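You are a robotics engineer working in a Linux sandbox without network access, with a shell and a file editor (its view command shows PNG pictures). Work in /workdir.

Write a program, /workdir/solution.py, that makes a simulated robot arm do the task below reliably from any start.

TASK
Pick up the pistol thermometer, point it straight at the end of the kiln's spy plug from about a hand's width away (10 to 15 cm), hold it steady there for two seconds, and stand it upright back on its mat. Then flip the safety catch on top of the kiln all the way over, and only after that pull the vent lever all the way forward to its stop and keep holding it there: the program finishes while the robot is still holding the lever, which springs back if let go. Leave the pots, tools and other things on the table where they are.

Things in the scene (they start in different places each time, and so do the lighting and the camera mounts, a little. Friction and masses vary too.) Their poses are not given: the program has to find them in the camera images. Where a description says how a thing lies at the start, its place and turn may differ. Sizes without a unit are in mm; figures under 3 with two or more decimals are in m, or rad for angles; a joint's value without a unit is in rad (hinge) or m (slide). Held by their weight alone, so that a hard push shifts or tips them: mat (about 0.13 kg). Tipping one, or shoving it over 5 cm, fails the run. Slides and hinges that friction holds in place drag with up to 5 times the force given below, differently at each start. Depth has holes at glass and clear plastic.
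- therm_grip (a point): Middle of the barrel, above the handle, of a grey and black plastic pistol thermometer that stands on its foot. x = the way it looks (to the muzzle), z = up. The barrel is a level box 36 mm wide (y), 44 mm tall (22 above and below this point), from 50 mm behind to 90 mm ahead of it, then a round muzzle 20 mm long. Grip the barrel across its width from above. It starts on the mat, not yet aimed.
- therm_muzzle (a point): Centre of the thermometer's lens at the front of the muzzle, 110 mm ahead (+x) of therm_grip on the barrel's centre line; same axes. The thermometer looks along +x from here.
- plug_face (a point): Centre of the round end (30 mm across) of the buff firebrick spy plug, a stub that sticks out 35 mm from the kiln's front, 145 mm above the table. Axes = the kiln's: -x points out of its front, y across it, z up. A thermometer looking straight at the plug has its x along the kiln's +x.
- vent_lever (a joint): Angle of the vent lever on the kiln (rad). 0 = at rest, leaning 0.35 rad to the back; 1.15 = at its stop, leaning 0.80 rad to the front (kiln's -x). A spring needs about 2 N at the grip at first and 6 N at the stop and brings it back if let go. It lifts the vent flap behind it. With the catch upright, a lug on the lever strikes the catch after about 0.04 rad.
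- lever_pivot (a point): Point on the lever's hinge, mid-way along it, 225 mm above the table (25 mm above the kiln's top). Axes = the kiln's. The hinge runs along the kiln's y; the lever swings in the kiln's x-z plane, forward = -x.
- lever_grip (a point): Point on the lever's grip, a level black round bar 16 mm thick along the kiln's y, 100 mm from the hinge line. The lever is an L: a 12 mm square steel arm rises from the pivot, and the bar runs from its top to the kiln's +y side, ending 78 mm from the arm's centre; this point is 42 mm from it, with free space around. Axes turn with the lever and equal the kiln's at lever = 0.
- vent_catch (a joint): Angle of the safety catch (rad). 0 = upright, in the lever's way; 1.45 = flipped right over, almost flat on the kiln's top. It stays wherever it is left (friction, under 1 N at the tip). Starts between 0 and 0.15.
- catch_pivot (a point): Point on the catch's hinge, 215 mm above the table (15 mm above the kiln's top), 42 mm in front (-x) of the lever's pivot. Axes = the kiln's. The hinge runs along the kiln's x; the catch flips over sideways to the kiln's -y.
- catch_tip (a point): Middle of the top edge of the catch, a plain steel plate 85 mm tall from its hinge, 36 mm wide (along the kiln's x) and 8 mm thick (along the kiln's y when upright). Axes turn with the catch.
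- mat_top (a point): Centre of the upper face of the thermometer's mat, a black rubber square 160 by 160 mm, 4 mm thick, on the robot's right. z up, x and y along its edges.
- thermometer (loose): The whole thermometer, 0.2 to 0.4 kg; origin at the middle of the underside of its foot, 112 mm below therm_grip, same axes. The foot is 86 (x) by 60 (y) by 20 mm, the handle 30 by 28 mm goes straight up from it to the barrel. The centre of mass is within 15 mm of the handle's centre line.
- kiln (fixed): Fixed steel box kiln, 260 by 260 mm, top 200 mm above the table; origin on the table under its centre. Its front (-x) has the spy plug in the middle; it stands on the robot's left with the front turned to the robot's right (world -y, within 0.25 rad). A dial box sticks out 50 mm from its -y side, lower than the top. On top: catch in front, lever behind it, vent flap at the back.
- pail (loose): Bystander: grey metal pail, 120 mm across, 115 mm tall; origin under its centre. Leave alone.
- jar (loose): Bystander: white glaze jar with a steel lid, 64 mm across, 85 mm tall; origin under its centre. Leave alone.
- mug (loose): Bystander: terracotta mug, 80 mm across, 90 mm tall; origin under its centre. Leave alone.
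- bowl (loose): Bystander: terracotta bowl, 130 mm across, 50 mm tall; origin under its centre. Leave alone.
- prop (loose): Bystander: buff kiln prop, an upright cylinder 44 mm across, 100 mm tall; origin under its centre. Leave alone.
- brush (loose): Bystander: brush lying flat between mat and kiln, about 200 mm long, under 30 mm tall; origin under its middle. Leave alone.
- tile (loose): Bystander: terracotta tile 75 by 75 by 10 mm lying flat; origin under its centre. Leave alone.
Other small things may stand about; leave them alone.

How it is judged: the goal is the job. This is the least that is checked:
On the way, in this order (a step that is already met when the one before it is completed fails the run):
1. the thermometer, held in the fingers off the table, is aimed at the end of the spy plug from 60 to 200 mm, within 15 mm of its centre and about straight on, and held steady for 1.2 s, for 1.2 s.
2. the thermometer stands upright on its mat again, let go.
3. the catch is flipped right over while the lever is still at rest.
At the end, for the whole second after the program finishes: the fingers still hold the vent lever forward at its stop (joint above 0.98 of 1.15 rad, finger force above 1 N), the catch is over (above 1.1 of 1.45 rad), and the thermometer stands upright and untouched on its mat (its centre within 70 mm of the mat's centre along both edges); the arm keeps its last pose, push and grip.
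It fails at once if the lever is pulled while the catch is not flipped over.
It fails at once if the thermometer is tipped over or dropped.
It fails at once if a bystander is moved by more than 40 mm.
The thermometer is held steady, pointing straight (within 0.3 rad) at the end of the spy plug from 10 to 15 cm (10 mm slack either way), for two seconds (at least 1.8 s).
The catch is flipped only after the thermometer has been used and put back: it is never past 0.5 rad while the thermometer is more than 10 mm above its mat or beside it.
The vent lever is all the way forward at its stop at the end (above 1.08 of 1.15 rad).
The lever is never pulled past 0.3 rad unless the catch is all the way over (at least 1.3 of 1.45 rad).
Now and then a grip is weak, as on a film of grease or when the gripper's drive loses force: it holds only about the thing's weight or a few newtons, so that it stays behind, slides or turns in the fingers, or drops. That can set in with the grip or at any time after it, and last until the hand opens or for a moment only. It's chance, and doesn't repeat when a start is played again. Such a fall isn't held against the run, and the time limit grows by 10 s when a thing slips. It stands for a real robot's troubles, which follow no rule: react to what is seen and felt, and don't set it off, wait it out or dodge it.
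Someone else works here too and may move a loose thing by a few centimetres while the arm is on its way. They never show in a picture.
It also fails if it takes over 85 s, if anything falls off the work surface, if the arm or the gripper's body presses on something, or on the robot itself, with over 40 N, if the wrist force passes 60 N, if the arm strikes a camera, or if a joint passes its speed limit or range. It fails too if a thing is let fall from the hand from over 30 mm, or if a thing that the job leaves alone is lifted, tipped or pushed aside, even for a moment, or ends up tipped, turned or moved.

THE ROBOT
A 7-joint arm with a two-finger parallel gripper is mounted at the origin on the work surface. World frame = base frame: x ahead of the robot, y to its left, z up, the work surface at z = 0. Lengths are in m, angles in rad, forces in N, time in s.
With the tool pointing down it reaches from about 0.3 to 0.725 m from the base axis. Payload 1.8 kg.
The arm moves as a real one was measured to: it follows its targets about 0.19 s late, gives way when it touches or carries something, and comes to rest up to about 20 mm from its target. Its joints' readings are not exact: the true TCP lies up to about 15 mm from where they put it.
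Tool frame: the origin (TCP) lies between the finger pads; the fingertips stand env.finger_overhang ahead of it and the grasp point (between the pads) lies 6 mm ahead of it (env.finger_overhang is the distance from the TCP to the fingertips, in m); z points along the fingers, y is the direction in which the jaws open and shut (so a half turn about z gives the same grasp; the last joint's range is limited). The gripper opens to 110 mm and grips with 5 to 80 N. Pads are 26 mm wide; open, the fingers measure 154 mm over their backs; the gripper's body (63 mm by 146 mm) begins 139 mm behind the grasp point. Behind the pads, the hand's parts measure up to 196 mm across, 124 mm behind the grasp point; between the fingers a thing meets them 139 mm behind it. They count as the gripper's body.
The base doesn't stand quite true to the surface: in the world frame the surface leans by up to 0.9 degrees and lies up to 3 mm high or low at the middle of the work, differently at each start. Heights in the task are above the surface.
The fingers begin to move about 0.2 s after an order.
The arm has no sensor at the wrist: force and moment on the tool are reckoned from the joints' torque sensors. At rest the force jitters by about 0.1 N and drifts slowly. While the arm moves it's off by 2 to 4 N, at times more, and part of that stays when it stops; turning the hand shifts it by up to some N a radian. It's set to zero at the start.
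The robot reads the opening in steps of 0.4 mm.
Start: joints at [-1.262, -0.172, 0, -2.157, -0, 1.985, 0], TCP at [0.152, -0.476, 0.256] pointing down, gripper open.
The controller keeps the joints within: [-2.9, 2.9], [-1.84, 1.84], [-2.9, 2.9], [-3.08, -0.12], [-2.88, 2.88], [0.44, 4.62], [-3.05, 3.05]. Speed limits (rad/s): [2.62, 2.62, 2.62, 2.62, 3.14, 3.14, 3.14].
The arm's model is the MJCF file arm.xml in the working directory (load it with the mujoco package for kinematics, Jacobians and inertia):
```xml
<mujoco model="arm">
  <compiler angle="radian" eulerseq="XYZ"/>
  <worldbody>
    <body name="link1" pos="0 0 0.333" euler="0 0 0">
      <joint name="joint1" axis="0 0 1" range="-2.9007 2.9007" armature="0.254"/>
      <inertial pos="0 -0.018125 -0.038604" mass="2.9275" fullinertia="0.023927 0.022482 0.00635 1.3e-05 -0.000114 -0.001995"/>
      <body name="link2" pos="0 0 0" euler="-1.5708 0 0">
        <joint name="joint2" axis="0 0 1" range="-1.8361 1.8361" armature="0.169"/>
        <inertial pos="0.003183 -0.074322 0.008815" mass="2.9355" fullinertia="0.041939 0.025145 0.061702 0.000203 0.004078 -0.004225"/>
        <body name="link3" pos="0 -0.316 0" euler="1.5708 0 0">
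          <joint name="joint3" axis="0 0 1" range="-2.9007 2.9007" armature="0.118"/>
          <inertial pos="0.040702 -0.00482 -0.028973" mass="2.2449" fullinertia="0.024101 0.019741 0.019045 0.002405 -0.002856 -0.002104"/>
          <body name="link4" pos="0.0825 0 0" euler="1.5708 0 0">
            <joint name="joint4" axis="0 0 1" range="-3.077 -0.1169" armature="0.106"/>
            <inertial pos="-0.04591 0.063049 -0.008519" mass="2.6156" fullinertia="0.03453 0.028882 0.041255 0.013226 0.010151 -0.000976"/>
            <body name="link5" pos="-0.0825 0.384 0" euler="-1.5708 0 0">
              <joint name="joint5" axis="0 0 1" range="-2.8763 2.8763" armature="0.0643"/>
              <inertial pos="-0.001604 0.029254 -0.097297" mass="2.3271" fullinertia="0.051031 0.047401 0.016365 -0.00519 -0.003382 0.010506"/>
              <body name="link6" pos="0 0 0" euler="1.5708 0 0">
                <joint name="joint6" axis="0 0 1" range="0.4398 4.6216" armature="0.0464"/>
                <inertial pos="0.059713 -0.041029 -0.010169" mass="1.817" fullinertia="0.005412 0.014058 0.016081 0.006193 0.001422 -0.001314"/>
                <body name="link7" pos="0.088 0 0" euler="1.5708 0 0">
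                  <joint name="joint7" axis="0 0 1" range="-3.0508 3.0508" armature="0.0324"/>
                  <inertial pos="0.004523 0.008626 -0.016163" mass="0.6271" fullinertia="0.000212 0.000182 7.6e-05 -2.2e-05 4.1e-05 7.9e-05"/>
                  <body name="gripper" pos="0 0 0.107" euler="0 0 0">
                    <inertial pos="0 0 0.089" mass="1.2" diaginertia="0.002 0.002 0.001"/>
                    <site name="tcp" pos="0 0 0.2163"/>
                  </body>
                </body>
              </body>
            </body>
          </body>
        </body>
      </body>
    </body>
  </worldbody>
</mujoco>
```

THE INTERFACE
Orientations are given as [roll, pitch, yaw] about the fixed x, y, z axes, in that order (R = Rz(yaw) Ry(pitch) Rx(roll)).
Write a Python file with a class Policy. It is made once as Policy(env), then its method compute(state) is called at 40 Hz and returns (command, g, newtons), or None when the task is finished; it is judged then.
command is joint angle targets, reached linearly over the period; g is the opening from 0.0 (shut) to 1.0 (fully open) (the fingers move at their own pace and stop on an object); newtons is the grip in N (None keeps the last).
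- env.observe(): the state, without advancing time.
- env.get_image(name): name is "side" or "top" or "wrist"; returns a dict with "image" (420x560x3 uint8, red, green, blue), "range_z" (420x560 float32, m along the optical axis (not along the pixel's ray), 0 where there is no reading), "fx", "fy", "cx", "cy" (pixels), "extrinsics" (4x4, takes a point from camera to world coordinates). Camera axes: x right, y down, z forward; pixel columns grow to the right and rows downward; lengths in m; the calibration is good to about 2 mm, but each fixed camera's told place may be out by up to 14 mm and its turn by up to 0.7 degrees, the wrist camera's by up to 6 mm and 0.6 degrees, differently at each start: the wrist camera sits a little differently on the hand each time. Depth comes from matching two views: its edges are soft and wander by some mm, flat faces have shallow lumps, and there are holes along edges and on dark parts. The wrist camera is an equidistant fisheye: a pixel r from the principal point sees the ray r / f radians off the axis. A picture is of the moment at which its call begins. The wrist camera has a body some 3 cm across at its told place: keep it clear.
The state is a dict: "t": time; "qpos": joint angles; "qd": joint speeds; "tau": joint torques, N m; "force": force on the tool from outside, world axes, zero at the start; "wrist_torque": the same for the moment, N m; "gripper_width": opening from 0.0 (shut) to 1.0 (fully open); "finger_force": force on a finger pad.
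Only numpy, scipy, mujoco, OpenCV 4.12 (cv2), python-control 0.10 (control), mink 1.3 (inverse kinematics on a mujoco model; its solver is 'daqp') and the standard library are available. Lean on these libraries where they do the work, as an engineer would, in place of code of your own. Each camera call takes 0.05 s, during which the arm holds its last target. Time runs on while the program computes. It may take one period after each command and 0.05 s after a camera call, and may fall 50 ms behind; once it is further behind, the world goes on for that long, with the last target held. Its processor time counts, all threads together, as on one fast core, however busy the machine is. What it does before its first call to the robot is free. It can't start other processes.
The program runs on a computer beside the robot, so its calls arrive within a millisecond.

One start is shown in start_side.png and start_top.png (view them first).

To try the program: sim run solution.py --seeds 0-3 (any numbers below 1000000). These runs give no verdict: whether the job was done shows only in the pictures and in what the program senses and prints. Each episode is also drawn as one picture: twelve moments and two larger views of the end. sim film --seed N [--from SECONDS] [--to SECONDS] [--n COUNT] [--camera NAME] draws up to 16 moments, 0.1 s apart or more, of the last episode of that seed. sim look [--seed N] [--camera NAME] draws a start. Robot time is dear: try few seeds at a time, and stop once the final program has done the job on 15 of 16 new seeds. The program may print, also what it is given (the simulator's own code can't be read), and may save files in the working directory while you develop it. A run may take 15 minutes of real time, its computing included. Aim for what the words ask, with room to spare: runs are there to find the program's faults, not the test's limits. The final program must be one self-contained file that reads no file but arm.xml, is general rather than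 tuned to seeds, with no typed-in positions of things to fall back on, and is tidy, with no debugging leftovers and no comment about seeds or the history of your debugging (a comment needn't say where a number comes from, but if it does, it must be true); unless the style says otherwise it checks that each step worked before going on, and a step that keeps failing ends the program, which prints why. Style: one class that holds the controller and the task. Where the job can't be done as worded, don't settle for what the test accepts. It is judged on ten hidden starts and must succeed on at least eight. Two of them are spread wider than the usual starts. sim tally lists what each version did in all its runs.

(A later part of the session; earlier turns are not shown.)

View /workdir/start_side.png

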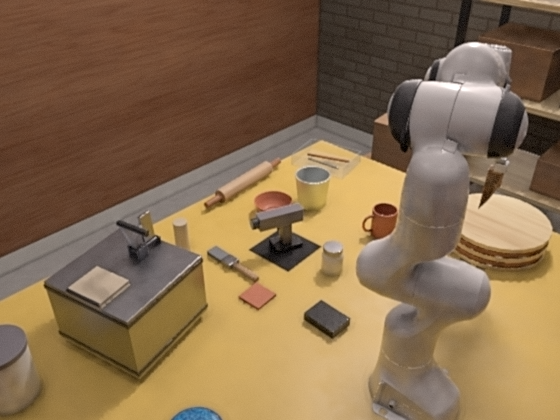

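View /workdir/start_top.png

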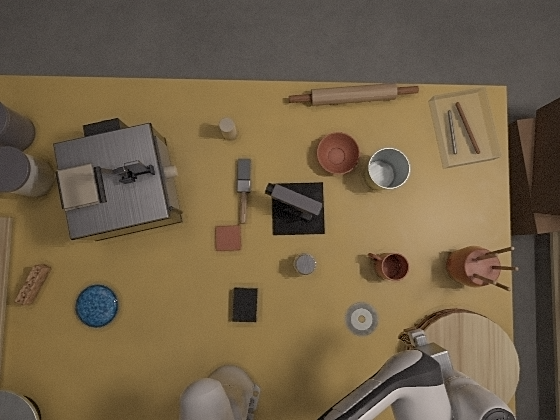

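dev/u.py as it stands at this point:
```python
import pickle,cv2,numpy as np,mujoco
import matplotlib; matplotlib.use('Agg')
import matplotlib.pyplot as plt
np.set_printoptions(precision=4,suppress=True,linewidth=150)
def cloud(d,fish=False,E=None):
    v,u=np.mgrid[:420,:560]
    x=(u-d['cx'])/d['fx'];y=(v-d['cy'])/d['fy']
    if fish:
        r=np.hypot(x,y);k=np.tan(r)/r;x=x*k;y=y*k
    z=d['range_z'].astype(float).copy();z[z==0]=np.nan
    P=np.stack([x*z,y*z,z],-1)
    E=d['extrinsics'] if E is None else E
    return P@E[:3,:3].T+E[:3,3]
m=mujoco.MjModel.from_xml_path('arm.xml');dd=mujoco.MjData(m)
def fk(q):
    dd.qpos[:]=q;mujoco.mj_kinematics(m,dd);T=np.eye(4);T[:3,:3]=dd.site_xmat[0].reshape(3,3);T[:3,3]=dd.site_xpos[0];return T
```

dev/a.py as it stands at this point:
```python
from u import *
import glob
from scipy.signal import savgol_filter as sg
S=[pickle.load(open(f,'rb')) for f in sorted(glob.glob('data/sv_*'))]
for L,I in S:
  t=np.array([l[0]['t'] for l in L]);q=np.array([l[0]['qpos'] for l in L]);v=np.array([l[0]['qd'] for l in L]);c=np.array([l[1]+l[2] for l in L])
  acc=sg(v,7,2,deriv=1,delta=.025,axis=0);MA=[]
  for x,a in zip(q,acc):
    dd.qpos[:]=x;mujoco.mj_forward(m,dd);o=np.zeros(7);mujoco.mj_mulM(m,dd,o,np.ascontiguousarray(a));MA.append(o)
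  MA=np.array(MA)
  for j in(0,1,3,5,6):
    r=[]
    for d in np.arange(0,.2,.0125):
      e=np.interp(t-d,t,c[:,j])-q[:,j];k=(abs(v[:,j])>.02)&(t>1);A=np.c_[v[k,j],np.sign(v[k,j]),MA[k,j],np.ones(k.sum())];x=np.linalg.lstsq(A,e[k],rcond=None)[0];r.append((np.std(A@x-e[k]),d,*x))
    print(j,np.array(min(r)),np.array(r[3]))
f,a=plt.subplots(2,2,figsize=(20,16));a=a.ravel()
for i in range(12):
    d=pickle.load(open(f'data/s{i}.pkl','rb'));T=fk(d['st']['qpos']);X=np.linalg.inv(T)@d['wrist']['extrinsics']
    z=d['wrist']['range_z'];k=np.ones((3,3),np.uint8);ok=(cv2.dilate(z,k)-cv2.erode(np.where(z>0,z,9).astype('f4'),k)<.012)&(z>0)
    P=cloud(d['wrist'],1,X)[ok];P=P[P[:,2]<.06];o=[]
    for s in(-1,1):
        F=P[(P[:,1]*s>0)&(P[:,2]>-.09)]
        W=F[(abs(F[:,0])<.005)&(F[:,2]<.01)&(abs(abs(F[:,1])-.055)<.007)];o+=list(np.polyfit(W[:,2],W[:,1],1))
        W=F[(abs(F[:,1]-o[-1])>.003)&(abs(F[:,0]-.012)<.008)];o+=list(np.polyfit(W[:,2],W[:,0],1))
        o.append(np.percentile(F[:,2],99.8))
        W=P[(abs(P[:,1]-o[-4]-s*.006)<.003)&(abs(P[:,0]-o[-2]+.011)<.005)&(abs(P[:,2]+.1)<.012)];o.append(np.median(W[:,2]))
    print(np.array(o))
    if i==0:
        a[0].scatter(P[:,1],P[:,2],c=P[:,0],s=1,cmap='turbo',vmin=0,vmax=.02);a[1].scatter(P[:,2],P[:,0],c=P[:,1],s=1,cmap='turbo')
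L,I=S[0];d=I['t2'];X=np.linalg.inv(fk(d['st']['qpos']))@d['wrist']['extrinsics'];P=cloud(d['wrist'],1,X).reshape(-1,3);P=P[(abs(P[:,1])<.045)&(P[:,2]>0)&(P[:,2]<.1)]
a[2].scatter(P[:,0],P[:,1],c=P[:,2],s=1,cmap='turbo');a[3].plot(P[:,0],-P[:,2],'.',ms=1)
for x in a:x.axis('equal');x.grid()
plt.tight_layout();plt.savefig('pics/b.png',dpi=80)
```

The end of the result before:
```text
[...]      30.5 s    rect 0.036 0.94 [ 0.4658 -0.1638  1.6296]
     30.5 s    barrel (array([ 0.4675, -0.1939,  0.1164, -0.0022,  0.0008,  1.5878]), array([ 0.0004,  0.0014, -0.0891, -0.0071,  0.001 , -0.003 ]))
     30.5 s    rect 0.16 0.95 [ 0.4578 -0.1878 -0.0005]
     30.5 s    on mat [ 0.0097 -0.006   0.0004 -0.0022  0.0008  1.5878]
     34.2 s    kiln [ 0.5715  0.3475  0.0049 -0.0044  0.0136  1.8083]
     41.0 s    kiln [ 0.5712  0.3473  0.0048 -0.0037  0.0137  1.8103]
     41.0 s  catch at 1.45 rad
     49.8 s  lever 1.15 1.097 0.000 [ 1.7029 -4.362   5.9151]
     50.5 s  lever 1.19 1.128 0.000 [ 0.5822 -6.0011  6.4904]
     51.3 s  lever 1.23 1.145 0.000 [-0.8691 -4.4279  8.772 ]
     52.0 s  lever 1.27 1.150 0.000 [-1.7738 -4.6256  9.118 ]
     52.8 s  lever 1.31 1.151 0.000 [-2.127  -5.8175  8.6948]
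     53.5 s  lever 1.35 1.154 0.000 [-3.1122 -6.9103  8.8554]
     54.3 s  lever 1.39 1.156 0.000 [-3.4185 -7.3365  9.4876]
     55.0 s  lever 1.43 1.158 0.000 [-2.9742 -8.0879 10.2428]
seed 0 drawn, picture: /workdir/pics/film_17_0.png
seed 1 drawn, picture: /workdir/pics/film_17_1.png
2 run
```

```bash
cd /workdir; cat > dev/pl.py <<'E'
from u import *
import sys
from scipy.spatial.transform import Rotation as Ro
L,I,X=pickle.load(open(f'data/run{sys.argv[1]}.pkl','rb'))
t0,t1=(float(sys.argv[2]),float(sys.argv[3])) if len(sys.argv)>2 else (0,99)
L=[l for l in L if t0<=l[0]['t']<=t1]
t=np.array([l[0]['t'] for l in L]);q=np.array([l[0]['qpos'] for l in L]);r=np.array([l[2] for l in L]);c=np.array([l[3][0] for l in L])
rd=np.stack([np.interp(t-.2,t,r[:,j]) for j in range(7)],1)
f,a=plt.subplots(6,1,figsize=(22,18),sharex=True)
P=np.array([fk(x)[:3,3] for x in q]);a[0].plot(t,P-P[0]);a[0].plot(t,np.array([l[1][:3,3] for l in L])-P[0],'k:')
a[1].plot(t,rd-q);a[1].legend(range(1,8));a[2].plot(t,c-r);a[3].plot(t,[(fk(x)-fk(y))[:3,3]*1e3 for x,y in zip(rd,q)]);a[4].plot(t,[l[0]['force'] for l in L])
a[5].plot(t,[(l[0]['gripper_width']*110,l[0]['finger_force']) for l in L])
p=None
for l in L:
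    n='/'.join(l[4][-3:])
    if n!=p:a[5].text(l[0]['t'],0,n,rotation=90,fontsize=9);p=n
for x,n in zip(a,'pos jointerr cmd-plan err_mm force grip'.split()):x.grid();x.set_ylabel(n)
plt.tight_layout();plt.savefig('pics/b.png',dpi=80)
E
python dev/pl.py 1
```

View /workdir/pics/b.png

View /workdir/pics/film_17_1.png

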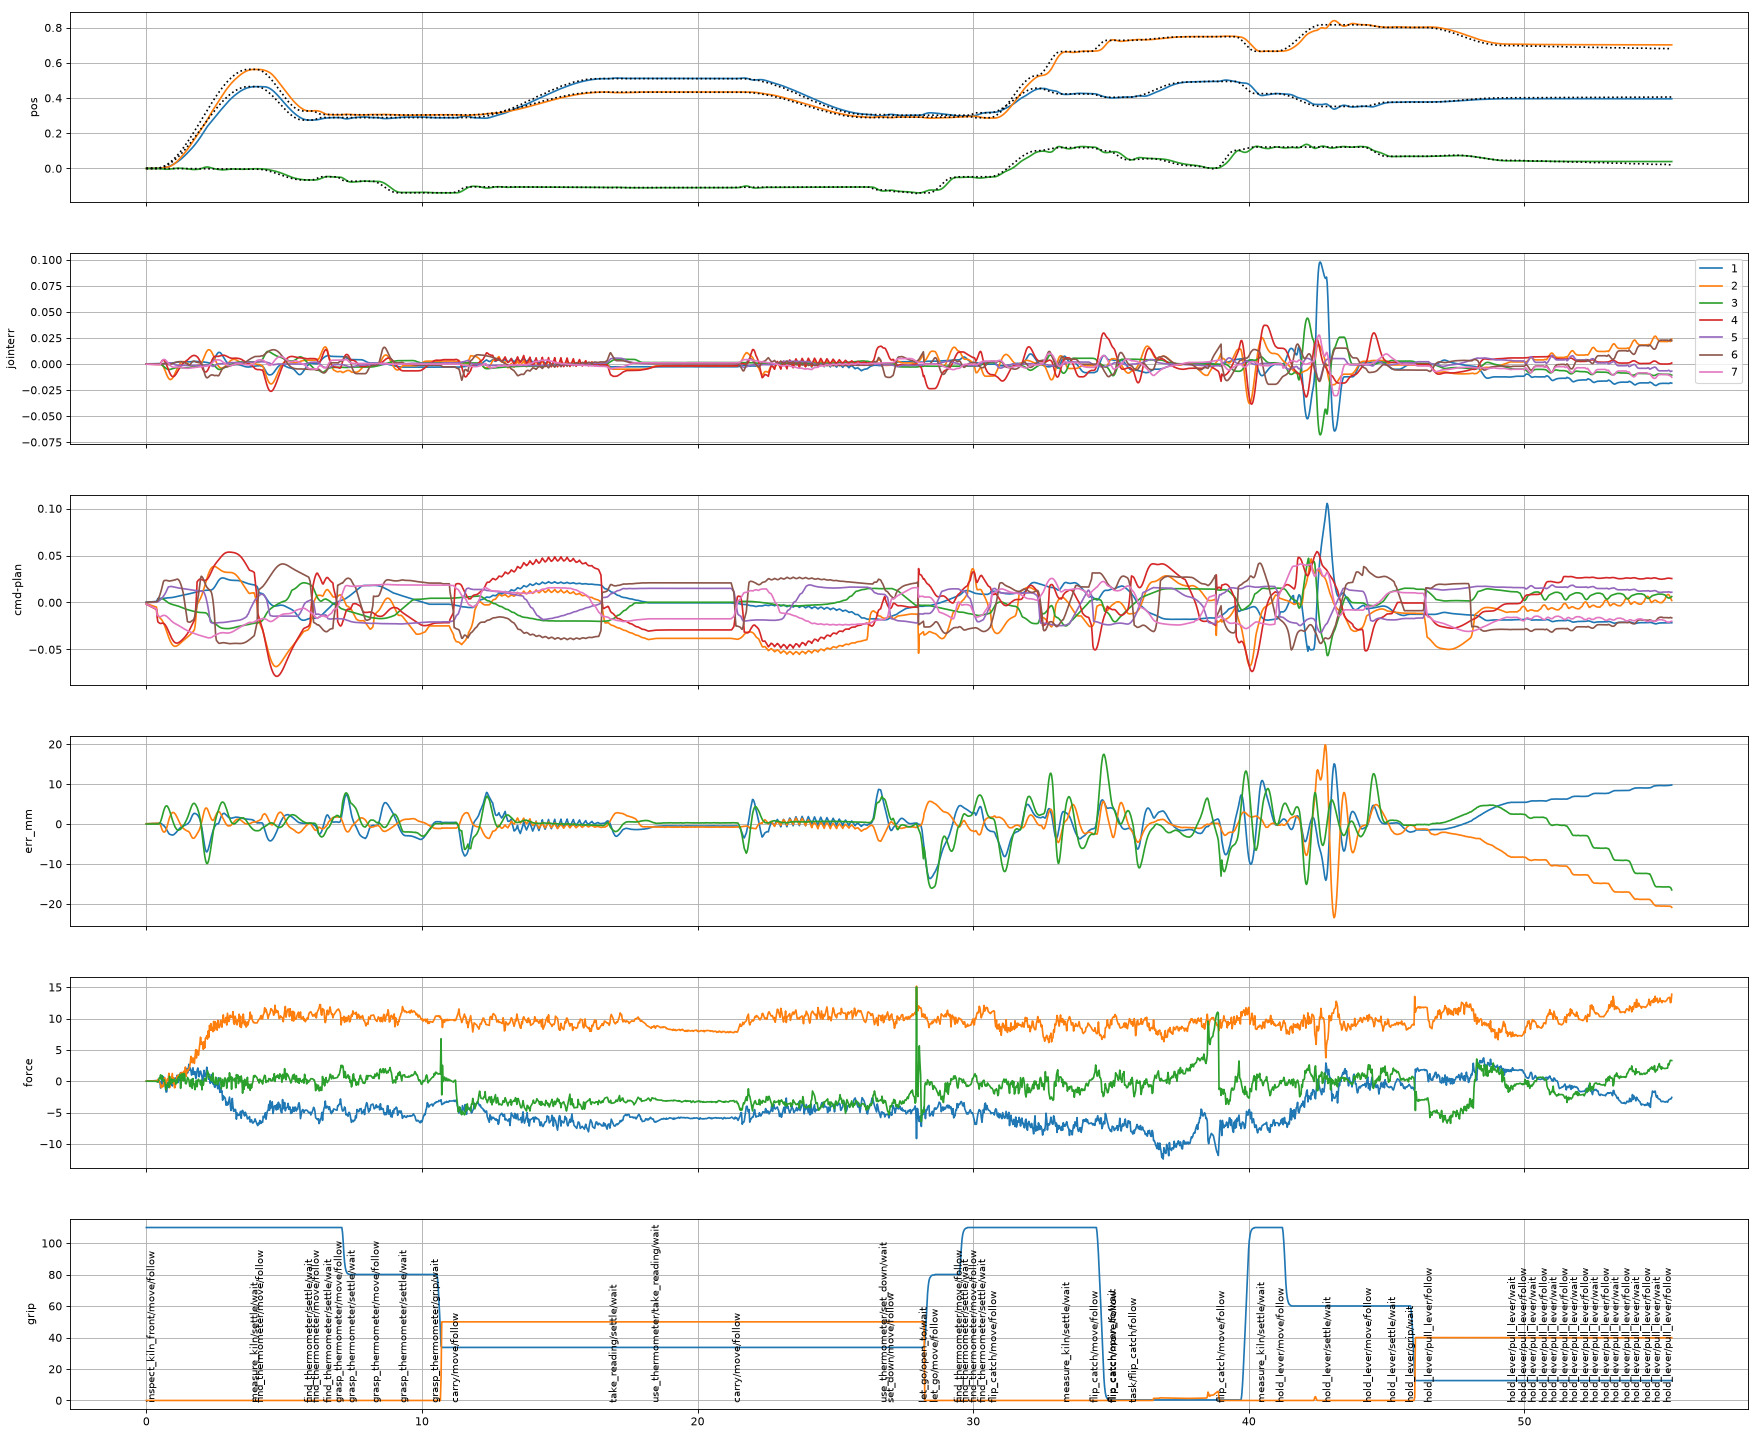

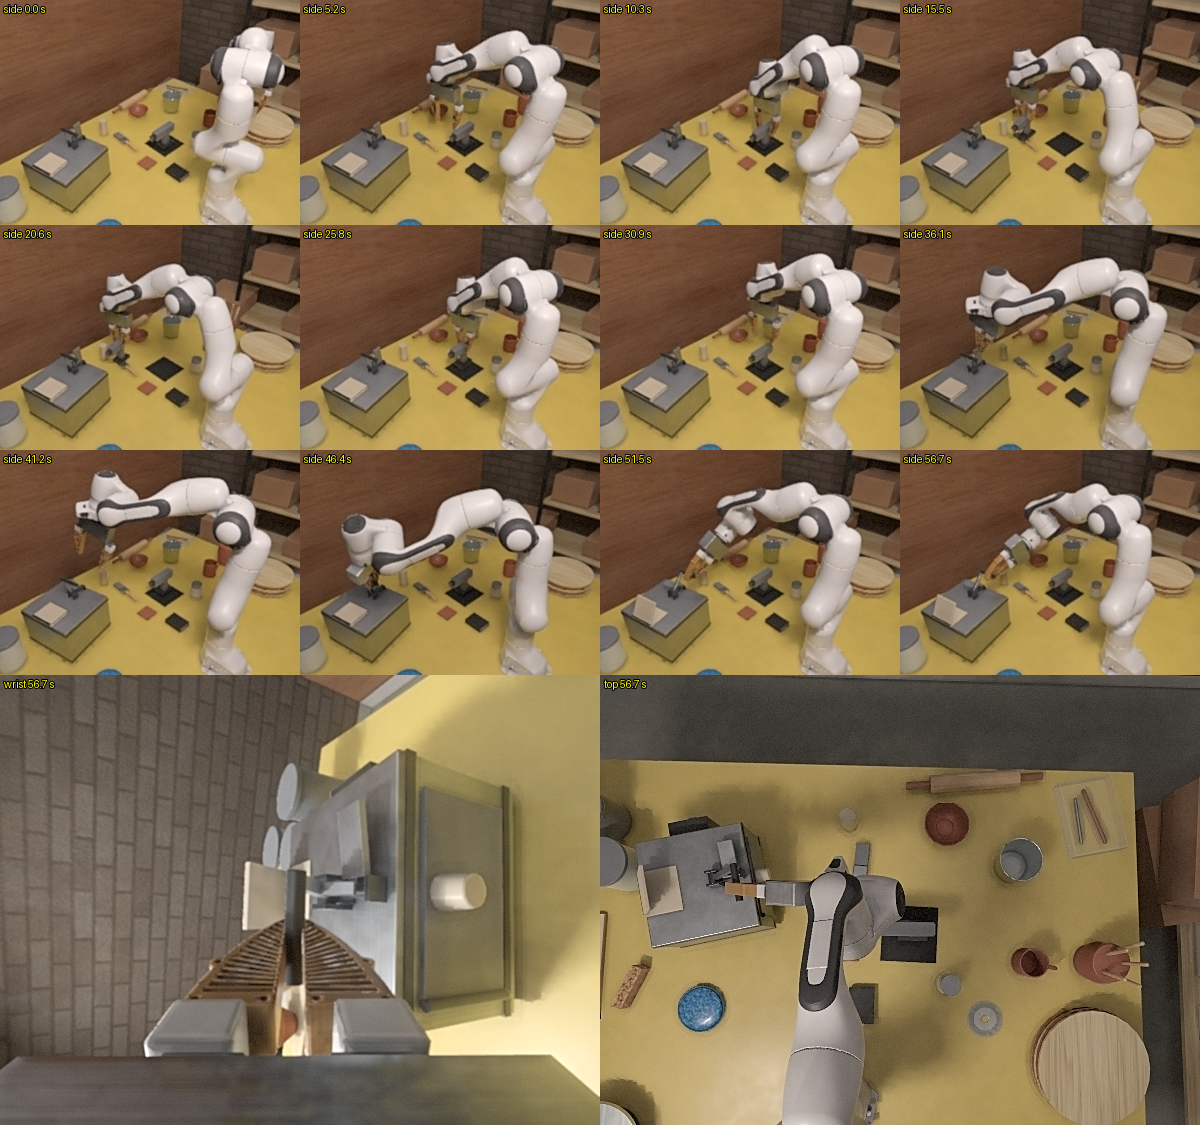

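```bash
cd /workdir; python dev/pl.py 1 5.5 13; cat > dev/a.py <<'E'
from u import *
from scipy.signal import savgol_filter as sg
for s in(0,1):
  L,I,X=pickle.load(open(f'data/run{s}.pkl','rb'))
  t=np.array([l[0]['t'] for l in L]);q=np.array([l[0]['qpos'] for l in L]);v=np.array([l[0]['qd'] for l in L]);c=np.array([l[3][0] for l in L])
  free=np.array([l[0]['finger_force']<.1 for l in L])
  acc=sg(v,5,2,deriv=1,delta=.025,axis=0);MA=[];JJ=[]
  for x,a in zip(q,acc):
    dd.qpos[:]=x;mujoco.mj_forward(m,dd);o=np.zeros(7);mujoco.mj_mulM(m,dd,o,np.ascontiguousarray(a));MA.append(o);J=np.zeros((6,7));mujoco.mj_jacSite(m,dd,J[:3],J[3:],0);JJ.append(J)
  MA=np.array(MA)
  for j in range(7):
    r=[]
    for d in np.arange(0,.2,.0125):
      e=np.interp(t-d,t,c[:,j])-q[:,j];k=(abs(v[:,j])>.015)&(t>1)&free;A=np.c_[v[k,j],np.sign(v[k,j]),MA[k,j],np.ones(k.sum())];x=np.linalg.lstsq(A,e[k],rcond=None)[0];r.append((np.std(A@x-e[k]),d,*x))
    print(j,np.array(min(r)),np.array(r[3]))
E
python dev/a.py
```

View /workdir/pics/b.png

```text
0 [ 0.0055  0.1125  0.0954  0.0134 -0.0008  0.0016] [0.0075 0.0375 0.1697 0.0139 0.0052 0.0019]
1 [ 0.0082  0.1375  0.1321  0.0125  0.0055 -0.0085] [ 0.0132  0.0375  0.2055  0.0149  0.0135 -0.0069]
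2 [ 0.0083  0.1375  0.1106  0.0053  0.0022 -0.0095] [ 0.0112  0.0375  0.1775  0.0021  0.0068 -0.0091]
3 [ 0.0117  0.15    0.1469  0.0102 -0.0018 -0.0015] [ 0.0214  0.0375  0.2331  0.014   0.0044 -0.0009]
4 [ 0.0029  0.15    0.0673  0.0173 -0.0251 -0.003 ] [ 0.0052  0.0375  0.1729  0.0171 -0.0243 -0.0035]
5 [ 0.0091  0.125   0.116   0.0188 -0.0145 -0.0039] [ 0.0156  0.0375  0.1916  0.0199 -0.0399 -0.0042]
6 [ 0.005   0.1375  0.0813  0.0161  0.0397 -0.0023] [ 0.0062  0.0375  0.1779  0.0163  0.4347 -0.0016]
0 [ 0.0105  0.125   0.1165  0.0045  0.0005 -0.0002] [0.025  0.0375 0.1874 0.0071 0.006  0.0013]
1 [ 0.0082  0.1625  0.129   0.008   0.0034 -0.0092] [ 0.0136  0.0375  0.2325  0.0085  0.0119 -0.0078]
2 [ 0.0095  0.125   0.1059  0.0074  0.0014 -0.0074] [ 0.0243  0.0375  0.1854 -0.0013  0.0114 -0.005 ]
3 [ 0.0119  0.1625  0.1337  0.0077 -0.0011 -0.0031] [ 0.0211  0.0375  0.2397  0.01    0.0071 -0.0024]
4 [ 0.0031  0.125   0.0951  0.0153 -0.0036 -0.0033] [ 0.0063  0.0375  0.1801  0.0146  0.0336 -0.004 ]
5 [ 0.0086  0.125   0.1067  0.023  -0.0152 -0.0029] [ 0.0141  0.0375  0.1792  0.024  -0.0374 -0.0033]
6 [ 0.0068  0.15    0.0705  0.0135 -0.025  -0.003 ] [ 0.0091  0.0375  0.1814  0.0127  0.365  -0.0031]
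```

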